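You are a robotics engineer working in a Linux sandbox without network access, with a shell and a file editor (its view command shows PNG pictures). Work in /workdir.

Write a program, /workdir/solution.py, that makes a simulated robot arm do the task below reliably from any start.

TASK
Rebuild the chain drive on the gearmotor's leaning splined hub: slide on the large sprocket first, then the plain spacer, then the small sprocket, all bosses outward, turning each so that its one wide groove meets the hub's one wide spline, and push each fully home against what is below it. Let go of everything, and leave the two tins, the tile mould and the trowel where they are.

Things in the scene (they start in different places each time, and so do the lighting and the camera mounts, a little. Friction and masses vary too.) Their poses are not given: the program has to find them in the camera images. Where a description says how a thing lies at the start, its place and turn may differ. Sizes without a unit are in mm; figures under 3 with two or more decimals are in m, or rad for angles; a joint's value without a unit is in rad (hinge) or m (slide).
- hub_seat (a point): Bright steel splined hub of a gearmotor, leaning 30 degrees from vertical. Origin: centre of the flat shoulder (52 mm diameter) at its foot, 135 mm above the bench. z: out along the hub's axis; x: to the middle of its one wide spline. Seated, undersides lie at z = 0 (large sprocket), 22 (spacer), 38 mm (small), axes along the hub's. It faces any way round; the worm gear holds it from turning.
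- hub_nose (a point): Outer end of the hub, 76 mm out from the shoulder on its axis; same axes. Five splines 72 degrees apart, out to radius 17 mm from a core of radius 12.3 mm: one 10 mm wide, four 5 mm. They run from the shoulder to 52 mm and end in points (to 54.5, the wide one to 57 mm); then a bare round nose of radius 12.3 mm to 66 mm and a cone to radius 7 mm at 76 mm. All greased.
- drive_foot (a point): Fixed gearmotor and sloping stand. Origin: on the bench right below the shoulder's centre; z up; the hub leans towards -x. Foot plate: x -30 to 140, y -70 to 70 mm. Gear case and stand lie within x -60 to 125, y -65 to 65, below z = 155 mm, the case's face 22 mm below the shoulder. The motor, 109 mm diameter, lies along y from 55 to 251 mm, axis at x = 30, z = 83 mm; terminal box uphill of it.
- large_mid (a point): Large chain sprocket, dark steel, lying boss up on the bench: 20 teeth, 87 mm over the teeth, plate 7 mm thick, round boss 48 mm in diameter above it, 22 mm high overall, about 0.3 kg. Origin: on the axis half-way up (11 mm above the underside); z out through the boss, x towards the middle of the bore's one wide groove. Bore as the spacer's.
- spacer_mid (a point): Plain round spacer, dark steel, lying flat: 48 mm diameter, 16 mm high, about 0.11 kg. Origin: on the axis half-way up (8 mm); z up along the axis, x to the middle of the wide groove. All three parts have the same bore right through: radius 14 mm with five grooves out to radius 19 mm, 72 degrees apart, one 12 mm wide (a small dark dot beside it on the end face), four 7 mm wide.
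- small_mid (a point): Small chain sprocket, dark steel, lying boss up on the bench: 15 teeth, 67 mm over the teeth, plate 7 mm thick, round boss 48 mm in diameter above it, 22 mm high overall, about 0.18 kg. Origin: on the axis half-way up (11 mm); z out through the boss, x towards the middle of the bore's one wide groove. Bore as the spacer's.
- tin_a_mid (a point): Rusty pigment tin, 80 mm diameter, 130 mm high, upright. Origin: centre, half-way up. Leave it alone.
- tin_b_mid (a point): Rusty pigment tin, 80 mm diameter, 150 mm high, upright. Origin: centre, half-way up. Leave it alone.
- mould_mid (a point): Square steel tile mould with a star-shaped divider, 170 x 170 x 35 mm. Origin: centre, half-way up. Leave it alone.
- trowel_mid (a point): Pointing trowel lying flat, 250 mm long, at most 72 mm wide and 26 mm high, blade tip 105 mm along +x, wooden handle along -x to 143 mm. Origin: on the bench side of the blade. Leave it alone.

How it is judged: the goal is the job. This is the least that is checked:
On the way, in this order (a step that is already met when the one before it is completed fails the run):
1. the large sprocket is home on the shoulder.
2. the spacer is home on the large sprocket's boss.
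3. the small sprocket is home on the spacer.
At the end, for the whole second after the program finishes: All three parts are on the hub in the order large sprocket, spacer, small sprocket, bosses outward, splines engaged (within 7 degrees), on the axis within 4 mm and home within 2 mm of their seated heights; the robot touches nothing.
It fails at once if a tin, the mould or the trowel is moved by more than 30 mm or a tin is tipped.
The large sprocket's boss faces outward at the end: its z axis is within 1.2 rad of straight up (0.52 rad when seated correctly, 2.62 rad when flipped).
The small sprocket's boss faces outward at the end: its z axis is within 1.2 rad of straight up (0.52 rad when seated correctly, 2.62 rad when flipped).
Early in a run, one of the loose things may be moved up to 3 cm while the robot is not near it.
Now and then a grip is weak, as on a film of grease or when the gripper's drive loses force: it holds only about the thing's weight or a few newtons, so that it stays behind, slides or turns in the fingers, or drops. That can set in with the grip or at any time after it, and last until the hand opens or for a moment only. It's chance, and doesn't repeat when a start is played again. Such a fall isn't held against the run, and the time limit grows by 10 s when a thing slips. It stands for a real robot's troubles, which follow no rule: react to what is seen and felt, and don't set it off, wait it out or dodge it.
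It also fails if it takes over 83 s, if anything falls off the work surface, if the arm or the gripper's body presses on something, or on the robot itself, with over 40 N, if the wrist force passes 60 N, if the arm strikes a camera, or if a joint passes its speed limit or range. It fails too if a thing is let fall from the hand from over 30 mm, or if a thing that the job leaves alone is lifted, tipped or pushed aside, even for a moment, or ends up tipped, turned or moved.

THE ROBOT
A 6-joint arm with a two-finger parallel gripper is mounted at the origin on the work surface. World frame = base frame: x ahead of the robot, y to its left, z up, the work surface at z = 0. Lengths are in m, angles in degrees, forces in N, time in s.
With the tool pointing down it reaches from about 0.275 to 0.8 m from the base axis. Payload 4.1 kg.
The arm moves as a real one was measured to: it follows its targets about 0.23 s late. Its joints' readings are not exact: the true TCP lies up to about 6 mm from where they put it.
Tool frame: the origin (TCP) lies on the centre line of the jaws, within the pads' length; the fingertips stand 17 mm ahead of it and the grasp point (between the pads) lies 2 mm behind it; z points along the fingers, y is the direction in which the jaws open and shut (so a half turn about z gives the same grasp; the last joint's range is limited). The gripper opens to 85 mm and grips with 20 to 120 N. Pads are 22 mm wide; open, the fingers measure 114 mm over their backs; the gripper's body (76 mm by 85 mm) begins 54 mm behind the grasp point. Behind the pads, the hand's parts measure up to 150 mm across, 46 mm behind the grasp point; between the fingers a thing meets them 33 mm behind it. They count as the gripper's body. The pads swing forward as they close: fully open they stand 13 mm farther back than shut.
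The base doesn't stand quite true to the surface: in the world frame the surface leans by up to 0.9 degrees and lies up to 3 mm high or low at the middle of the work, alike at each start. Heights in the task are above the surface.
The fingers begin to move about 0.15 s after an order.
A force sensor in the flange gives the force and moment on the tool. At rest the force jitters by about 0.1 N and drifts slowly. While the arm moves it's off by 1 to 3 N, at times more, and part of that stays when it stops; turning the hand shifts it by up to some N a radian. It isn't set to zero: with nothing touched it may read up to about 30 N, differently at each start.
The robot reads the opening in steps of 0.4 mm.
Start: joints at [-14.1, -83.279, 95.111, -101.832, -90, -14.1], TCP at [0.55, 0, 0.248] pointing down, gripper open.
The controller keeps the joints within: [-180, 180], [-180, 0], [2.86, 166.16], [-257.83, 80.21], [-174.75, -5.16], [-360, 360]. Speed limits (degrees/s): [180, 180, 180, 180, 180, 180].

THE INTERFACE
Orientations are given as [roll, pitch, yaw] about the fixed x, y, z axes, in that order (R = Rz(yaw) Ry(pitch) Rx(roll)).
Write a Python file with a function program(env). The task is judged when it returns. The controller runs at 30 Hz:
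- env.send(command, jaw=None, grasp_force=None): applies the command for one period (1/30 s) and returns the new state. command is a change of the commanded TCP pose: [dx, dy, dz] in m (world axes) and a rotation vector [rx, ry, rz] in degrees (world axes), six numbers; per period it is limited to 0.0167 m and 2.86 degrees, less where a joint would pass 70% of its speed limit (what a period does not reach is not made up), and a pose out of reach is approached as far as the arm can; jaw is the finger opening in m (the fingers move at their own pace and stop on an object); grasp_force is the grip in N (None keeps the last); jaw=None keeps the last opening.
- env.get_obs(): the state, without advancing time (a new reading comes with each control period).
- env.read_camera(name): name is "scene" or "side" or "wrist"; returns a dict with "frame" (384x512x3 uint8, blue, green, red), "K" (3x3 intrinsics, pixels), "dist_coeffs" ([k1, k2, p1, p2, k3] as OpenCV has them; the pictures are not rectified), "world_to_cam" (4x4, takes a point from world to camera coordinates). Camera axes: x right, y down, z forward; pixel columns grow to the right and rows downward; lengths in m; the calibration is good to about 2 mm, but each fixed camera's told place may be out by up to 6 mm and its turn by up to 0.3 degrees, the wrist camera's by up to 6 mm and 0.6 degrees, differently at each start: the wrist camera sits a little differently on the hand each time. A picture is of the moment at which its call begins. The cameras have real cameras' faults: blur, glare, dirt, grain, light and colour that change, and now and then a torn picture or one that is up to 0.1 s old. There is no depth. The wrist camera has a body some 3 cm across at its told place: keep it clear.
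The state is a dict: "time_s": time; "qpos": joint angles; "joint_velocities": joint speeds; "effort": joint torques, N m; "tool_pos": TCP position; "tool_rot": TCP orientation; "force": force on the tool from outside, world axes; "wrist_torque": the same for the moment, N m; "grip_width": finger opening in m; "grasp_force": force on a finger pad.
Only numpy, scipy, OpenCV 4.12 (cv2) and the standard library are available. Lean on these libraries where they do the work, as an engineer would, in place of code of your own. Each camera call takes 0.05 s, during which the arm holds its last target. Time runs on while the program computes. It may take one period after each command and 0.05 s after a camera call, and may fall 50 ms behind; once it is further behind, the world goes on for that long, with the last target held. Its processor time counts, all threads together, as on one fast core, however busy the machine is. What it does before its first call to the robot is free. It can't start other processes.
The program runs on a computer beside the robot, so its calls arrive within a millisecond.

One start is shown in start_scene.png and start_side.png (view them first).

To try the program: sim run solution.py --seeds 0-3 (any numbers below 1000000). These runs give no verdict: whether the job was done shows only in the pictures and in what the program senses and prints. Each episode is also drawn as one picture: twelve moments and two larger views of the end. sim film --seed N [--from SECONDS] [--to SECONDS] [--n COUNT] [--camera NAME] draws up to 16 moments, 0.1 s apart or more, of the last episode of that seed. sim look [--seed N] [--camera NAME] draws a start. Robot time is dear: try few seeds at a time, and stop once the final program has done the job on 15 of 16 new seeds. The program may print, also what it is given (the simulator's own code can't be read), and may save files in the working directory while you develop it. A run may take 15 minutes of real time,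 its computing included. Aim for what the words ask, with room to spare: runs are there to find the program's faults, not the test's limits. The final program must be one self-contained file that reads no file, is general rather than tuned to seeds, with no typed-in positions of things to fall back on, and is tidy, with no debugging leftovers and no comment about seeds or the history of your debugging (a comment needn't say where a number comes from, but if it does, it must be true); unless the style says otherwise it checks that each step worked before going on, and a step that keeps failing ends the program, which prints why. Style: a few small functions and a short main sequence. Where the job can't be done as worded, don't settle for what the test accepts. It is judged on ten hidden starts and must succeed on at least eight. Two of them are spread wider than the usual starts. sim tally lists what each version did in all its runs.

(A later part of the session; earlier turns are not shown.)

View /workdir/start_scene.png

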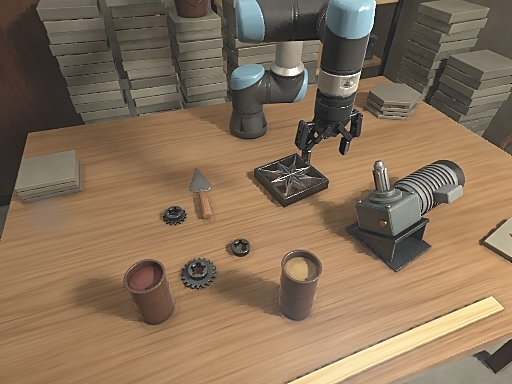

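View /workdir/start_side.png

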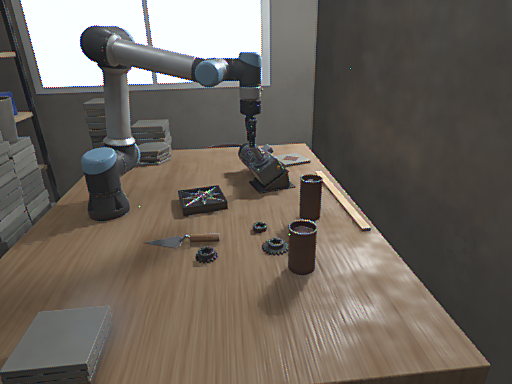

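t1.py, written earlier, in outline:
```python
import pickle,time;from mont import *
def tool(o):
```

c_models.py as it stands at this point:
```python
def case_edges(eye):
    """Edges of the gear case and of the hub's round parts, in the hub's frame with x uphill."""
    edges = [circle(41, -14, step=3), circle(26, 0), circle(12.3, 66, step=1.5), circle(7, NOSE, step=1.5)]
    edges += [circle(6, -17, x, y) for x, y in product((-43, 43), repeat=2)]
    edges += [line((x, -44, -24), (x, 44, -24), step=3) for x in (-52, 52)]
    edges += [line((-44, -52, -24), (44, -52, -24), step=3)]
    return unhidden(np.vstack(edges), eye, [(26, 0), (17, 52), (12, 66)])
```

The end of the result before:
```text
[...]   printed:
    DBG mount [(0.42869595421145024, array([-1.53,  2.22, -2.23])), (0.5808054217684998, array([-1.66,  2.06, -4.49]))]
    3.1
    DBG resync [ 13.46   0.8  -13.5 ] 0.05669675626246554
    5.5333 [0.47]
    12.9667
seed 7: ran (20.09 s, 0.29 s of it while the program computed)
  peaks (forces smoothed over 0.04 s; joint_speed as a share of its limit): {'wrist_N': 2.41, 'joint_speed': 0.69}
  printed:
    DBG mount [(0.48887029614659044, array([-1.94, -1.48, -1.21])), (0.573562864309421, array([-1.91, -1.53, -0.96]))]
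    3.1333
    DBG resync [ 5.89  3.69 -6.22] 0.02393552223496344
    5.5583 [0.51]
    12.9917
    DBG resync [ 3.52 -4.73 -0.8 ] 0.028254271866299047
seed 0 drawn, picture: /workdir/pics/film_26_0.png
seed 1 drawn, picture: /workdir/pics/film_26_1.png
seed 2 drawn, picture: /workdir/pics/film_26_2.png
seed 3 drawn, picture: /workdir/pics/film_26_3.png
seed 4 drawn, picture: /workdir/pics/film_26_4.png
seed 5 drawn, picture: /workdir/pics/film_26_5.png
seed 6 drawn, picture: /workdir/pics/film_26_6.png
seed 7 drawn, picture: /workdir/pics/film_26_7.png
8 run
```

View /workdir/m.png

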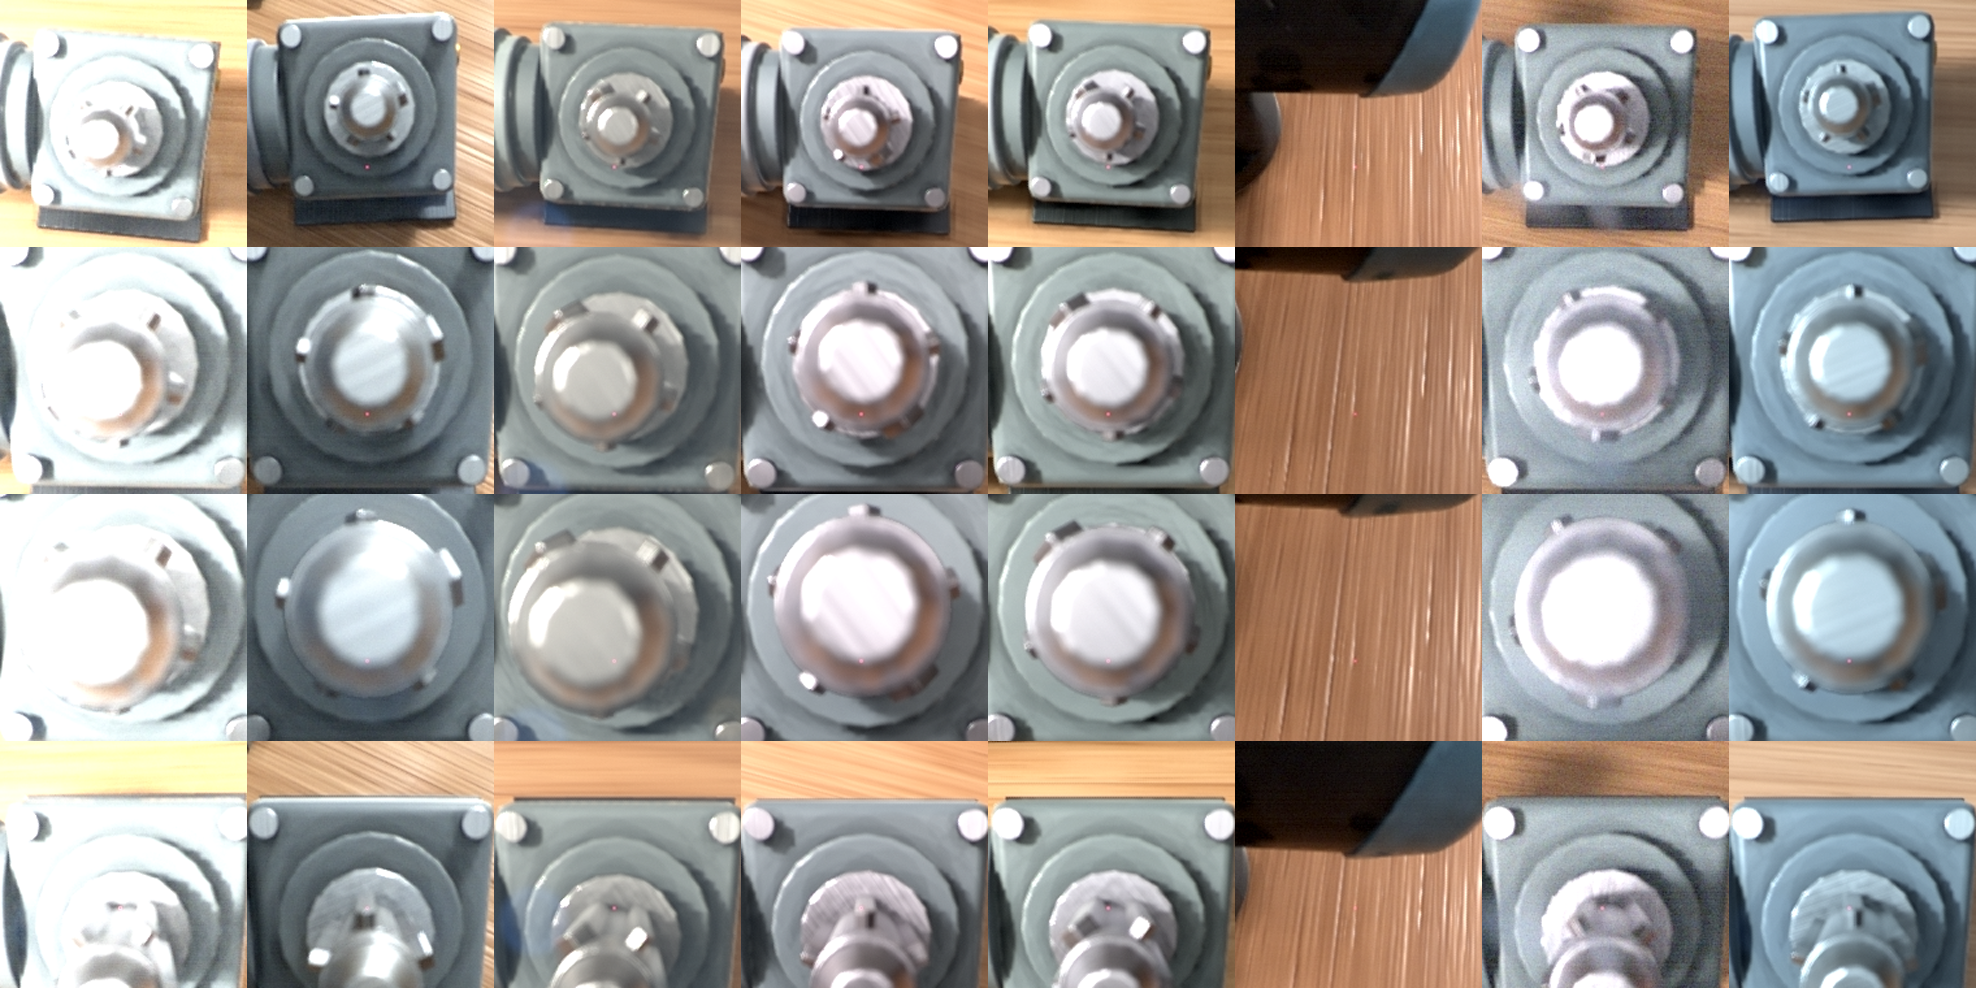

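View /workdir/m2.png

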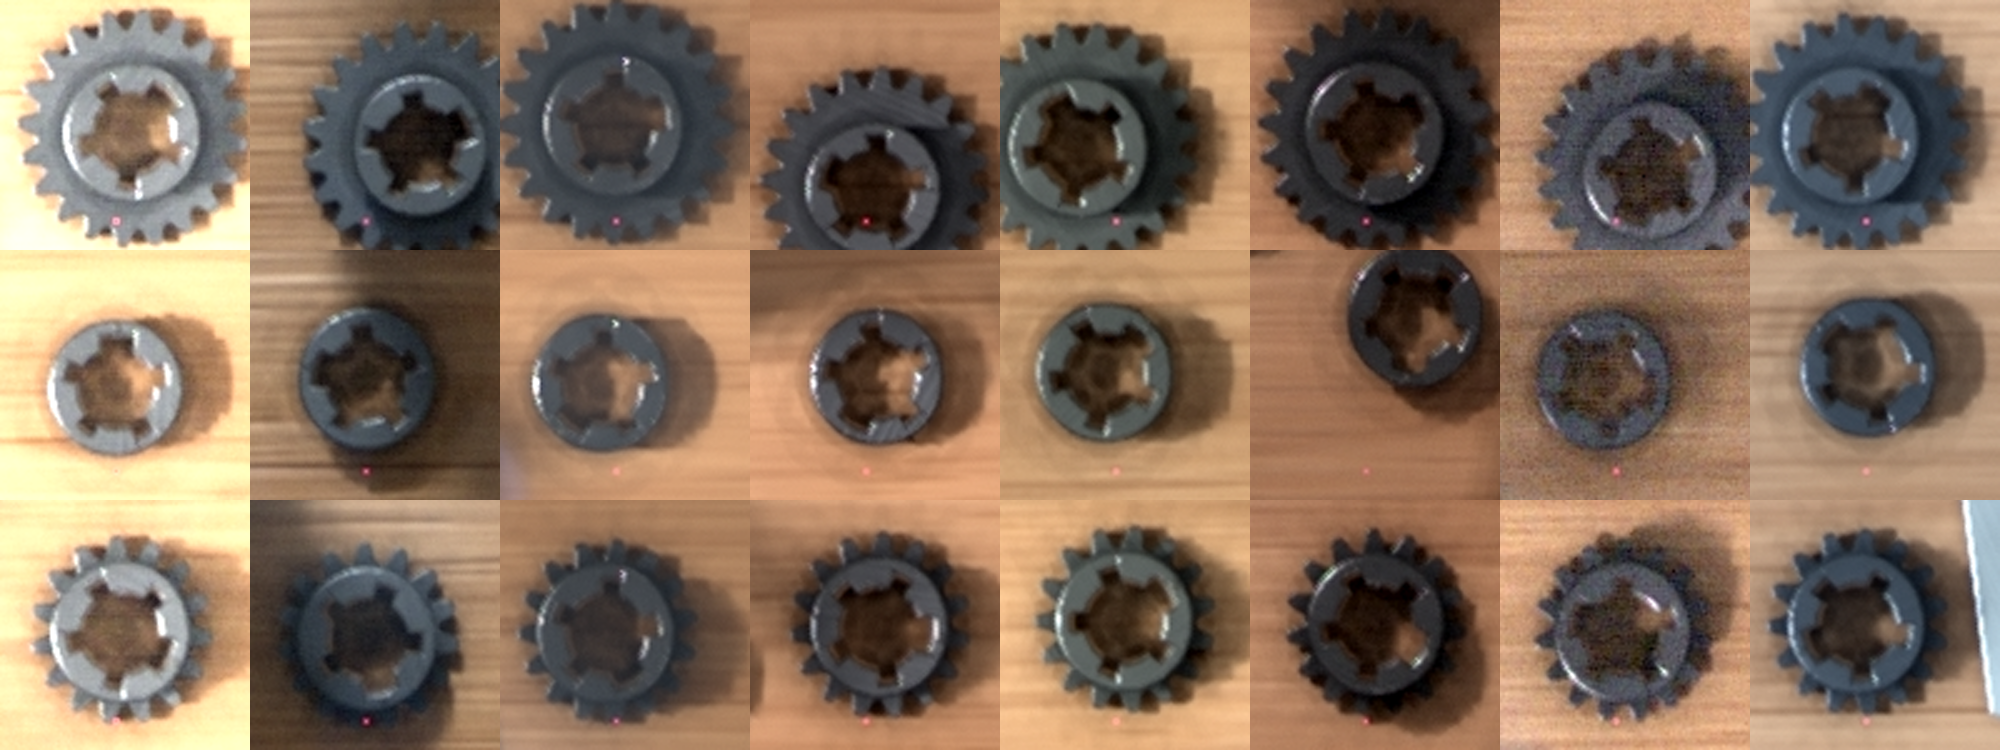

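```bash
cd /workdir; cat > t2.py <<'E'
from t1 import *
exec(open('c_models.py').read())
def groups(g):
    return [circle(g[0],g[1],step=3)[:84],circle(g[2],0)[:76],circle(g[3],66,step=1.5)[:48],circle(g[4],76,step=1.5)[:26]]
def circ(r,z,n,x=0,y=0):
    t=np.linspace(0,2*np.pi,n,endpoint=False)[:,None]+[0,.01];return np.stack([x+r*np.cos(t),y+r*np.sin(t),z+0*t],-1)
def model(g):
    return np.vstack([circ(g[0],g[1],80),circ(g[2],0,80),circ(g[3],66,50),circ(g[4],76,30)]+[circ(g[5],g[6],18,x*g[7],y*g[7]) for x,y in product((-1,1),repeat=2)]+[line((x,-44,g[11]),(x,44,g[11]),step=3) for x in(-g[8],g[9])]+[line((-44,-g[10],g[11]),(44,-g[10],g[11]),step=3)])
def vis(e,eye):
    t=np.concatenate([e,np.arange(len(e))[:,None,None]*np.ones((1,1,3))],1)
    return unhidden(t,eye,[(26,-.1),(17,52),(12,65.9)])[:,2,0].astype(int)
seeds=[0,1,2,3,4,6,7];D=[pickle.load(open(f'd/cl_{i}.pkl','rb')) for i in seeds]
ks=[5,6,8,9,10,11,12]
V=[[View(d[0][k],d[1]) for k in ks] for d in D];TL=[[tool(d[0][k]['obs']) for k in ks] for d in D]
P0=[[v.pose.copy() for v in vs] for vs in V]
x=np.r_[41,-14,26,12.3,7,6,-17,43,52,52,52,-24,np.zeros(12*7)]
def setup(x,i):
    q=x[12+12*i:24+12*i]
    for v,t,p in zip(V[i],TL[i],P0[i]): v.pose=t@rigid(*q[6:])@inv(t)@p
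    return D[i][2]@rigid(*q[:6])
for reach in (6,4,3,2,2):
    e=model(x);C=[]
    for i in range(7):
        H=setup(x,i);C.append([(k:=vis(e,v.eye(H)),v.snap(e[k],H,reach)) for v in V[i]])
    def f(x):
        e=model(x);r=[]
        for i in range(7):
            H=setup(x,i)
            r+=[w*((v.project(e[k],H)[0]-p)*n).sum(1) for v,(k,(p,n,w)) in zip(V[i],C[i])]
            r+=[x[18+12*i:24+12*i]*[.1,.1,.5,1,1,1]]*6
        return np.concatenate(r)
    s=least_squares(f,x,loss='soft_l1',f_scale=.5,max_nfev=12);x=s.x;print(x[:12],np.median(abs(s.fun)))
ims=[];im2=[]
for i in range(7):
    H=setup(x,i);F=H@inv(FOOT_TO_HUB);print(seeds[i],x[12+12*i:24+12*i],H[:3,3],np.degrees(np.arccos(H[2,2])),np.degrees(F[:2,2]))
    for v in V[i]:
        p=v.pose;v.pose=inv(H)@p;g=-np.arange(-25,25,.2);ims.append(np.uint8(v.from_above(v.image,53,(g,g))));v.pose=p
    if i in(1,2,3):
      for v in (V[i][0],V[i][5]):
        im=cv2.resize(np.uint8(v.image),None,fx=3,fy=3,interpolation=cv2.INTER_CUBIC);e=model(x);draw(im,v,e[vis(e,v.eye(H))],H,s=3)
        c=np.int32(v.project(circle(1,0),H)[0][0]*3);im2.append(cv2.getRectSubPix(im,(600,600),(int(c[0]),int(c[1]))))
mont(ims,7);mont(im2[::2]+im2[1::2],3,'m2.png')
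E
time python3 t2.py
```

View /workdir/m.png

View /workdir/m2.png

```text
[ 39.75 -13.82  25.69  12.53   7.05   6.12 -17.73  44.18  54.8   53.62  53.92 -27.65] 0.5224662784560437
[ 39.74 -13.79  25.7   12.81   7.09   6.21 -17.52  44.2   55.64  54.64  54.96 -29.99] 0.4304176318331213
[ 39.75 -13.6   25.71  12.98   7.09   6.22 -17.39  44.23  55.99  55.15  55.57 -31.19] 0.3903227700202752
[ 39.74 -13.44  25.72  13.06   7.09   6.22 -17.26  44.23  56.05  55.23  55.7  -31.31] 0.3470266970504232
[ 39.75 -13.37  25.73  13.1    7.08   6.22 -17.21  44.23  56.14  55.32  55.8  -31.56] 0.34563572301987994
0 [-0.24 -1.12 -1.02 -1.9  -1.45 -0.7  -0.62 -0.92 -0.13 -0.53  0.07  0.62] [628.03  69.03 139.4 ] 30.838367591226913 [-0.85 -1.01]
1 [-0.11 -0.18 -1.47  0.44 -0.55 -0.51 -0.43  0.05  0.04  0.13  0.02  0.66] [616.96 192.18 137.18] 30.442948088633642 [-0.84  0.61]
2 [-1.45  1.28 -1.   -0.44 -0.35 -0.43 -0.37 -0.69  0.15  0.13 -0.05  0.17] [594.15  74.59 138.59] 30.322762217088417 [-0.32 -0.38]
3 [-0.37 -0.4   1.32 -0.48  0.32 -0.48 -0.37  0.43  0.06 -0.07  0.19  0.28] [578.19  63.75 137.08] 30.598455551278466 [-0.89  0.95]
4 [-0.42 -0.6  -2.61 -0.66 -0.56 -0.68 -0.47  0.21  0.15 -0.05  0.1   0.49] [655.58 113.51 138.44] 31.05922904353802 [-1.04  0.9 ]
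6 [-0.04 -0.57  0.5  -0.63 -0.55 -0.44 -0.31  0.12  0.5  -0.05  0.16  0.45] [619.06  83.04 137.53] 31.018437880054055 [-1.17  0.89]
7 [-0.05 -0.3  -2.25  0.07 -0.43 -0.74 -0.45  0.25  0.27  0.22  0.26  0.56] [626.9  183.08 137.57] 31.058239549158113 [-1.11  0.76]

real	0m16.528s
user	0m32.551s
sys	0m0.828s
```

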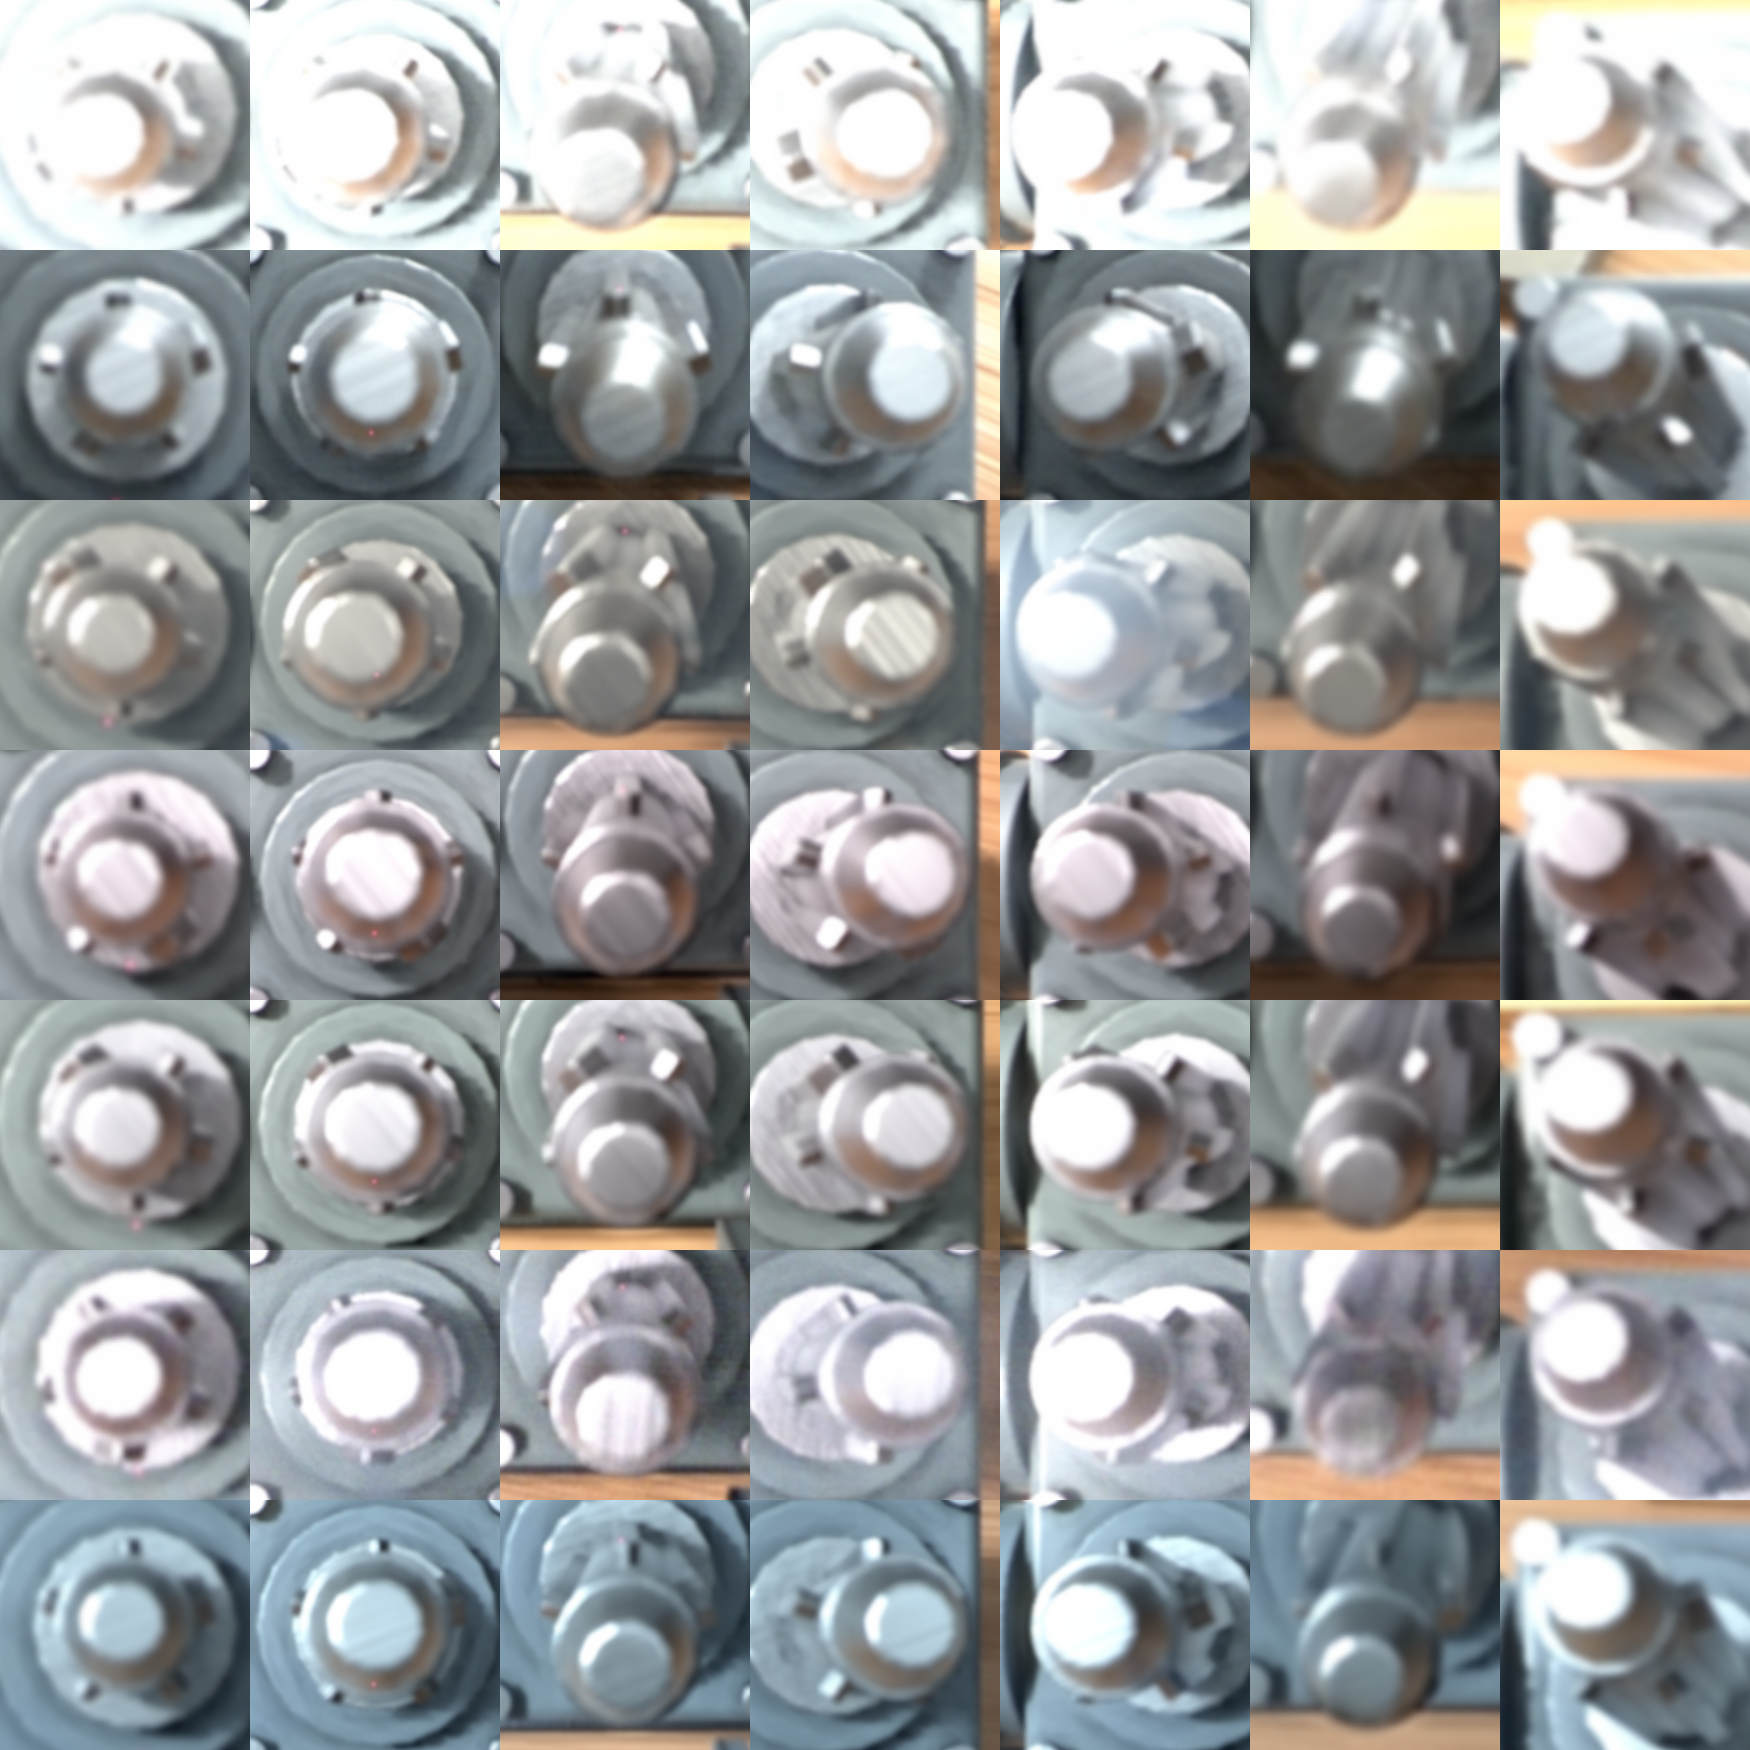

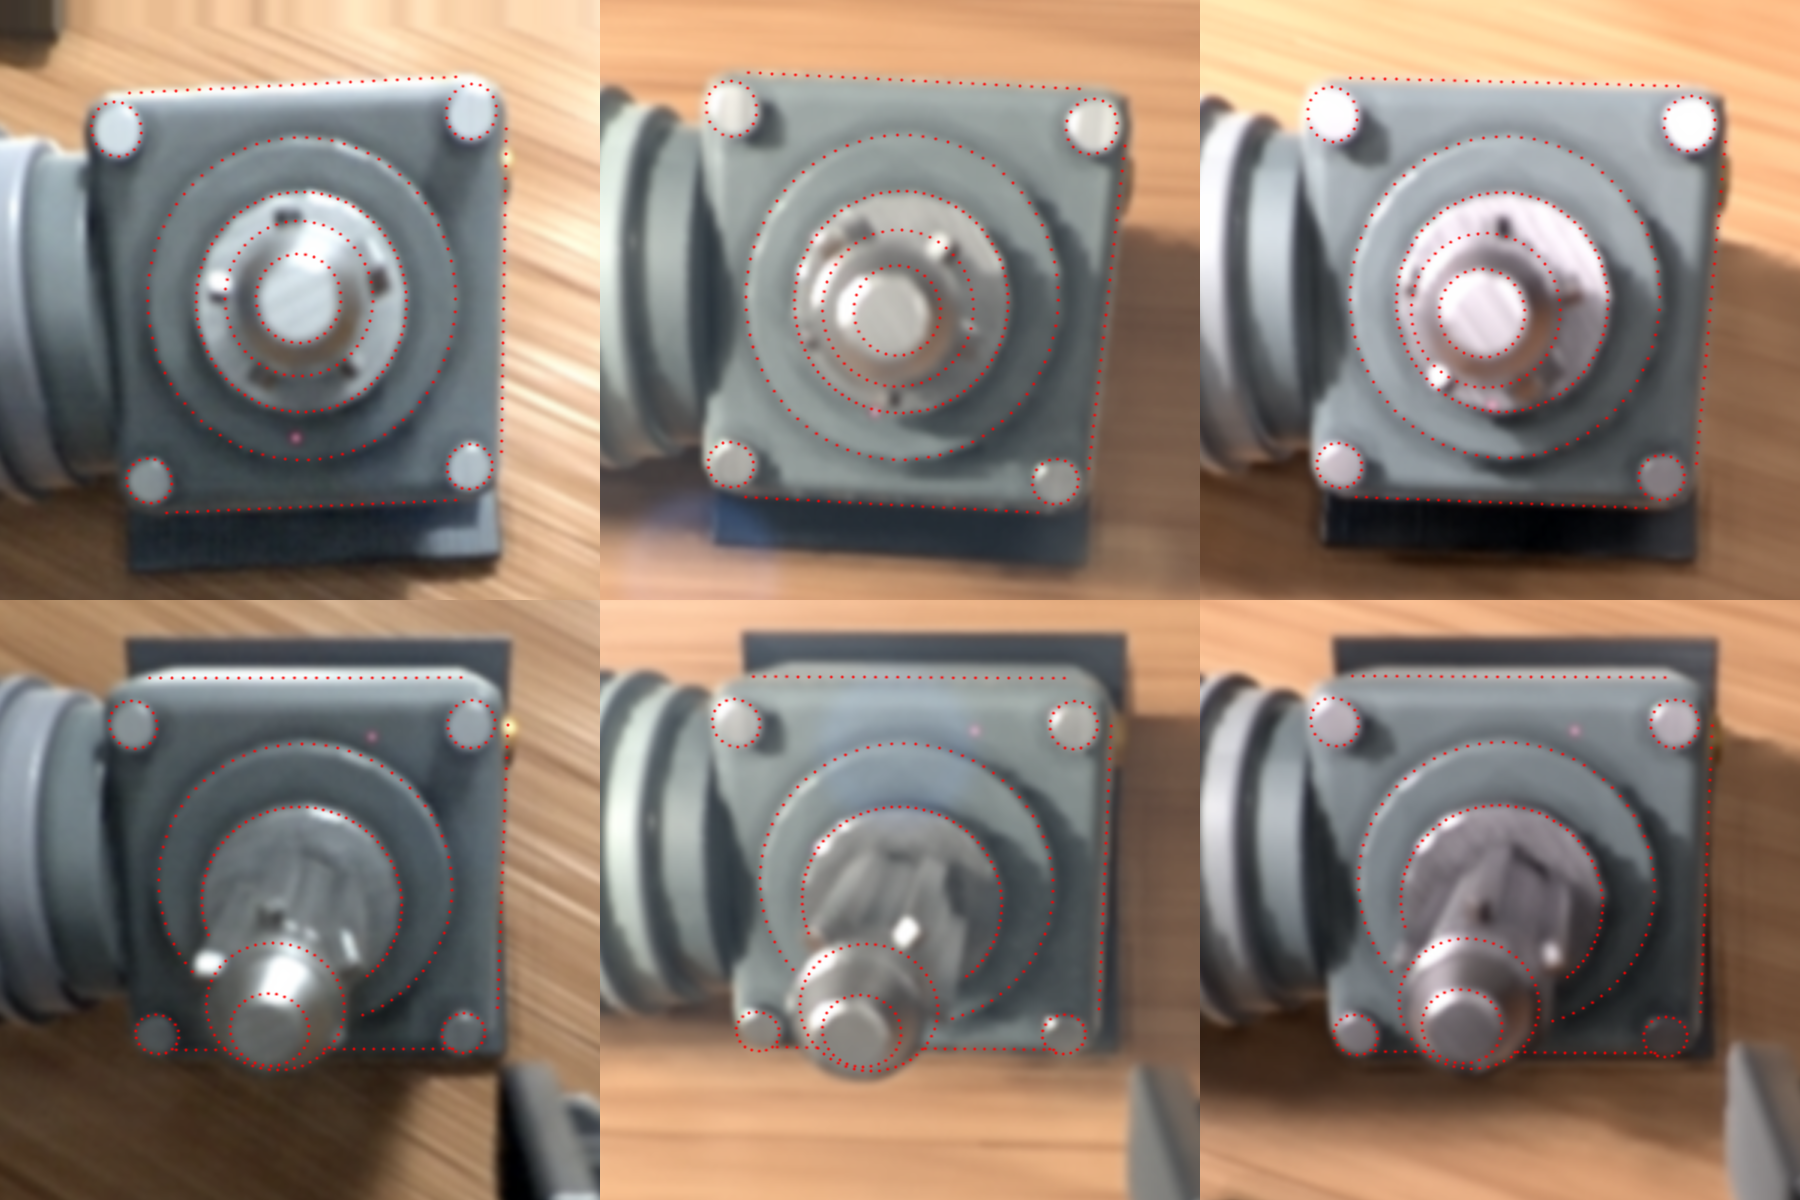

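```bash
cd /workdir; cat > c_models.py <<'E'
def case_edges(eye):
    """Edges of the gear case and of the hub's round parts, in the hub's frame with x uphill."""
    edges = [circle(39.8, -13.5, step=3), circle(25.8, 0), circle(12.5, 68, step=1.5), circle(7, NOSE)]
    edges += [circle(6.2, -17.2, x, y) for x, y in product((-44.2, 44.2), repeat=2)]
    edges += [line((x, -44, -30), (x, 44, -30), step=4) for x in (-55.2, 55.2)]
    edges += [line((-44, -55.2, -30), (44, -55.2, -30), step=4)]
    return unhidden(np.vstack(edges), eye, [(26, 0), (17, 52), (12, 68)])


def point_edges(half):
    """Edges of the roof-shaped point of a spline that lies along x and is 2 * half wide."""
    roof = [(-half, 52), (0, 52 + half), (half, 52)]
    return np.vstack([line((12.8, y, z), (16.6, y, z), step=0.6) for y, z in roof]
                     + [line(*[(16.8, y, z) for y, z in roof], step=1.2)])


def spline_scores(views, hub):
    """Evidence that the wide spline lies at each whole degree round the hub."""
    turns = np.array([rigid(rz=angle) for angle in range(360)])
    narrow, wide = np.zeros((2, 360))
    for view, (total, half) in product(views, ((narrow, 2.5), (wide, 5))):
        edges, eye = point_edges(half), view.eye(hub)
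        points = edges[:, 0] @ turns[:, :3, :3].transpose(0, 2, 1)
        at_nose = points + (eye - points) * (68 - points[..., 2:]) / (eye[2] - points[..., 2:])
        contrast, whole = view.contrast(*view.project(edges, hub @ turns))
        total += np.sum(contrast / (whole + view.grain) * (norm(at_nose[..., :2], axis=2) > 13.3), axis=1)
    return wide + sum(np.roll(narrow, 72 * k) for k in range(1, 5))


def bore_edges(z):
    """Outline of a part's bore, the wide groove along x."""
    corners = []
    for k, half in enumerate((6, 3.5, 3.5, 3.5, 3.5)):
        mouth = np.sqrt(14.3 ** 2 - half ** 2)
        land = [apply(rigid(rz=angle), (14.3, 0, z)) for angle in (31, 41)]
        corners += [*apply(rigid(rz=72 * k), [(mouth, -half, z), (18.8, -half, z),
                                              (18.8, half, z), (mouth, half, z), *land])]
    return line(*corners, corners[0], step=1.3)


E
cat > t3.py <<'E'
from t1 import *
exec(open('c_models.py').read())
LEANB=rigid(rx=-.6,ry=-.7)
ims=[];im2=[]
for i in range(8):
    S,m,hub,foot,pl=pickle.load(open(f'd/cl_{i}.pkl','rb'))
    if i!=5:
      V=[View(S[k],m) for k in (5,8,9,10)];t=time.process_time()
      hub=rigid(*foot[:2,3],2)@LEANB@rigid(rz=heading(foot))@FOOT_TO_HUB;v=V[0];e=case_edges(v.eye(hub))
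      h=refine([(v,e)],search(v,e[::3],hub,20,2,range(-8,9,4)),[5,5,5,.1,.1,4])
      for it in range(2):
        yaw=heading(h@rigid(rz=90))-90
        h=rigid(*h[:3,3])@LEANB@rigid(rz=yaw)@rigid(ry=-30)
        h=refine([(v,case_edges(v.eye(h))) for v in V[:1+3*it]],h,[3,3,3,.3,.3,1])
      F=h@inv(FOOT_TO_HUB)
      sc=spline_scores(V,h);a=sc.argmax()
      print(i,h[:3,3],np.degrees(F[:2,2]),a,np.roll(sc,-a)[::72],np.roll(sc,-a)[20:-20].max().round(1),[spline_scores([v],h).argmax() for v in V],round(time.process_time()-t,2))
      for v in V:
        p=v.pose;v.pose=inv(h@rigid(rz=a))@p;g=-np.arange(-25,25,.2);ims.append(np.uint8(v.from_above(v.image,53,(g,g))));v.pose=p;ims[-1][:60:3,125]=(0,0,255)
    for k,p in enumerate(PARTS):
      v=View(S[13+k],m);P=rigid(*pl[k])
      P=search(v,np.vstack([circle(23.7,p.height),circle(p.radius-4*(k!=1),7,step=4)]),P,36,1.5) if k==1 else rigid(*spot_part([v],p,rigid(5000))[0][:2])
      e=np.vstack([bore_edges(p.height),circle(23.7,p.height)])
      P=search(v,e[::2],P,5,1,range(0,360,4));P=refine([(v,e)],P,[3,3,3,0,0,5])
      sc=v.match(bore_edges(p.height),[P@rigid(rz=72*j) for j in range(5)]);print('   ',P[:3,3],sc)
      v.pose=inv(P@rigid(rz=72*sc.argmax()))@v.pose;g=-np.arange(-50,50,.2);im2.append((k,v.from_above(v.image,7,(g,g)),v.from_above(v.image,p.height,(g/2,g/2))))
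mont(ims,8)
A=[np.mean([q[j] for q in im2 if q[0]==k],0) for j in(1,2) for k in range(3)]
A=[np.uint8(255*(a/255)**.7) for a in A]
for a in A: a[::50,::5]=(0,0,255);a[::5,::50]=(0,0,255)
mont(A,3,'m2.png',1.3)
E
python3 t3.py
```

View /workdir/m.png

View /workdir/m2.png

```text
0 [628.72  70.11 139.69] [-0.76  0.63] 110 [60.94 54.94 42.57 42.49 42.75] 57.7 [110, 250, 111, 180] 0.13
    [ 464.14 -132.26    0.95] [0.49 0.37 0.4  0.35 0.36]
    [ 498.04 -261.73    6.57] [0.47 0.35 0.34 0.34 0.37]
    [ 528.07 -439.99    4.2 ] [0.53 0.38 0.4  0.41 0.37]
1 [617.07 192.98 137.67] [-0.87  1.02] 291 [55.68 33.73 19.52 27.14 30.35] 38.7 [294, 290, 223, 289] 0.1
    [ 544.19 -149.66    0.16] [0.48 0.37 0.33 0.36 0.36]
    [ 525.85 -417.92    7.74] [0.38 0.25 0.27 0.25 0.25]
    [ 530.01 -416.29    6.07] [0.34 0.24 0.29 0.25 0.27]
2 [594.05  74.58 139.01] [-0.89  1.28] 32 [56.1  27.6  31.93 24.08  9.42] 36.0 [31, 33, 37, 245] 0.1
    [ 531.02 -393.58    5.29] [0.37 0.28 0.3  0.29 0.27]
    [ 667.93 -158.17   12.85] [0.28 0.18 0.17 0.18 0.17]
    [ 412.55 -279.16   -2.61] [0.36 0.27 0.24 0.26 0.24]
3 [578.18  64.57 137.  ] [-0.67  1.13] 213 [65.3  50.94 47.98 57.23 51.16] 57.2 [213, 285, 216, 214] 0.09
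    [ 480.88 -284.19    3.82] [0.5  0.34 0.35 0.38 0.33]
    [530.18 -85.81   4.19] [0.34 0.23 0.24 0.21 0.24]
    [ 546.28 -174.18   -2.19] [0.42 0.3  0.33 0.35 0.31]
4 [656.01 114.3  138.7 ] [-0.72  1.14] 37 [71.14 44.18 44.16 31.43 30.16] 54.0 [243, 37, 39, 179] 0.09
    [ 599.2  -265.09    6.42] [0.52 0.4  0.37 0.4  0.37]
    [ 535.84 -445.74   10.97] [0.46 0.37 0.4  0.35 0.38]
    [576.22 -61.65  -0.26] [0.45 0.34 0.37 0.33 0.35]
    [ 586.9  -254.59    0.86] [0.27 0.23 0.31 0.2  0.22]
    [ 403.25 -260.3     5.85] [0.31 0.27 0.25 0.22 0.24]
    [ 466.8  -182.63   -1.86] [0.36 0.27 0.26 0.26 0.27]
6 [619.04  83.67 137.87] [-0.87  1.14] 171 [69.2  55.64 51.05 52.91 59.74] 60.6 [172, 100, 175, 171] 0.1
    [ 526.81 -287.02    2.04] [0.42 0.27 0.31 0.26 0.3 ]
    [ 440.72 -497.37   12.37] [0.32 0.27 0.3  0.25 0.25]
    [551.78 -49.42  -0.28] [0.33 0.25 0.21 0.22 0.21]
7 [627.11 183.74 137.73] [-0.71  1.28] 287 [73.27 46.3  50.35 55.73 48.54] 57.2 [4, 286, 217, 287] 0.09
    [ 282.92 -325.11    1.96] [0.45 0.35 0.37 0.32 0.35]
    [ 596.73 -283.57   10.6 ] [0.37 0.26 0.23 0.27 0.26]
    [ 483.22 -179.55    0.34] [0.44 0.28 0.32 0.27 0.3 ]
```

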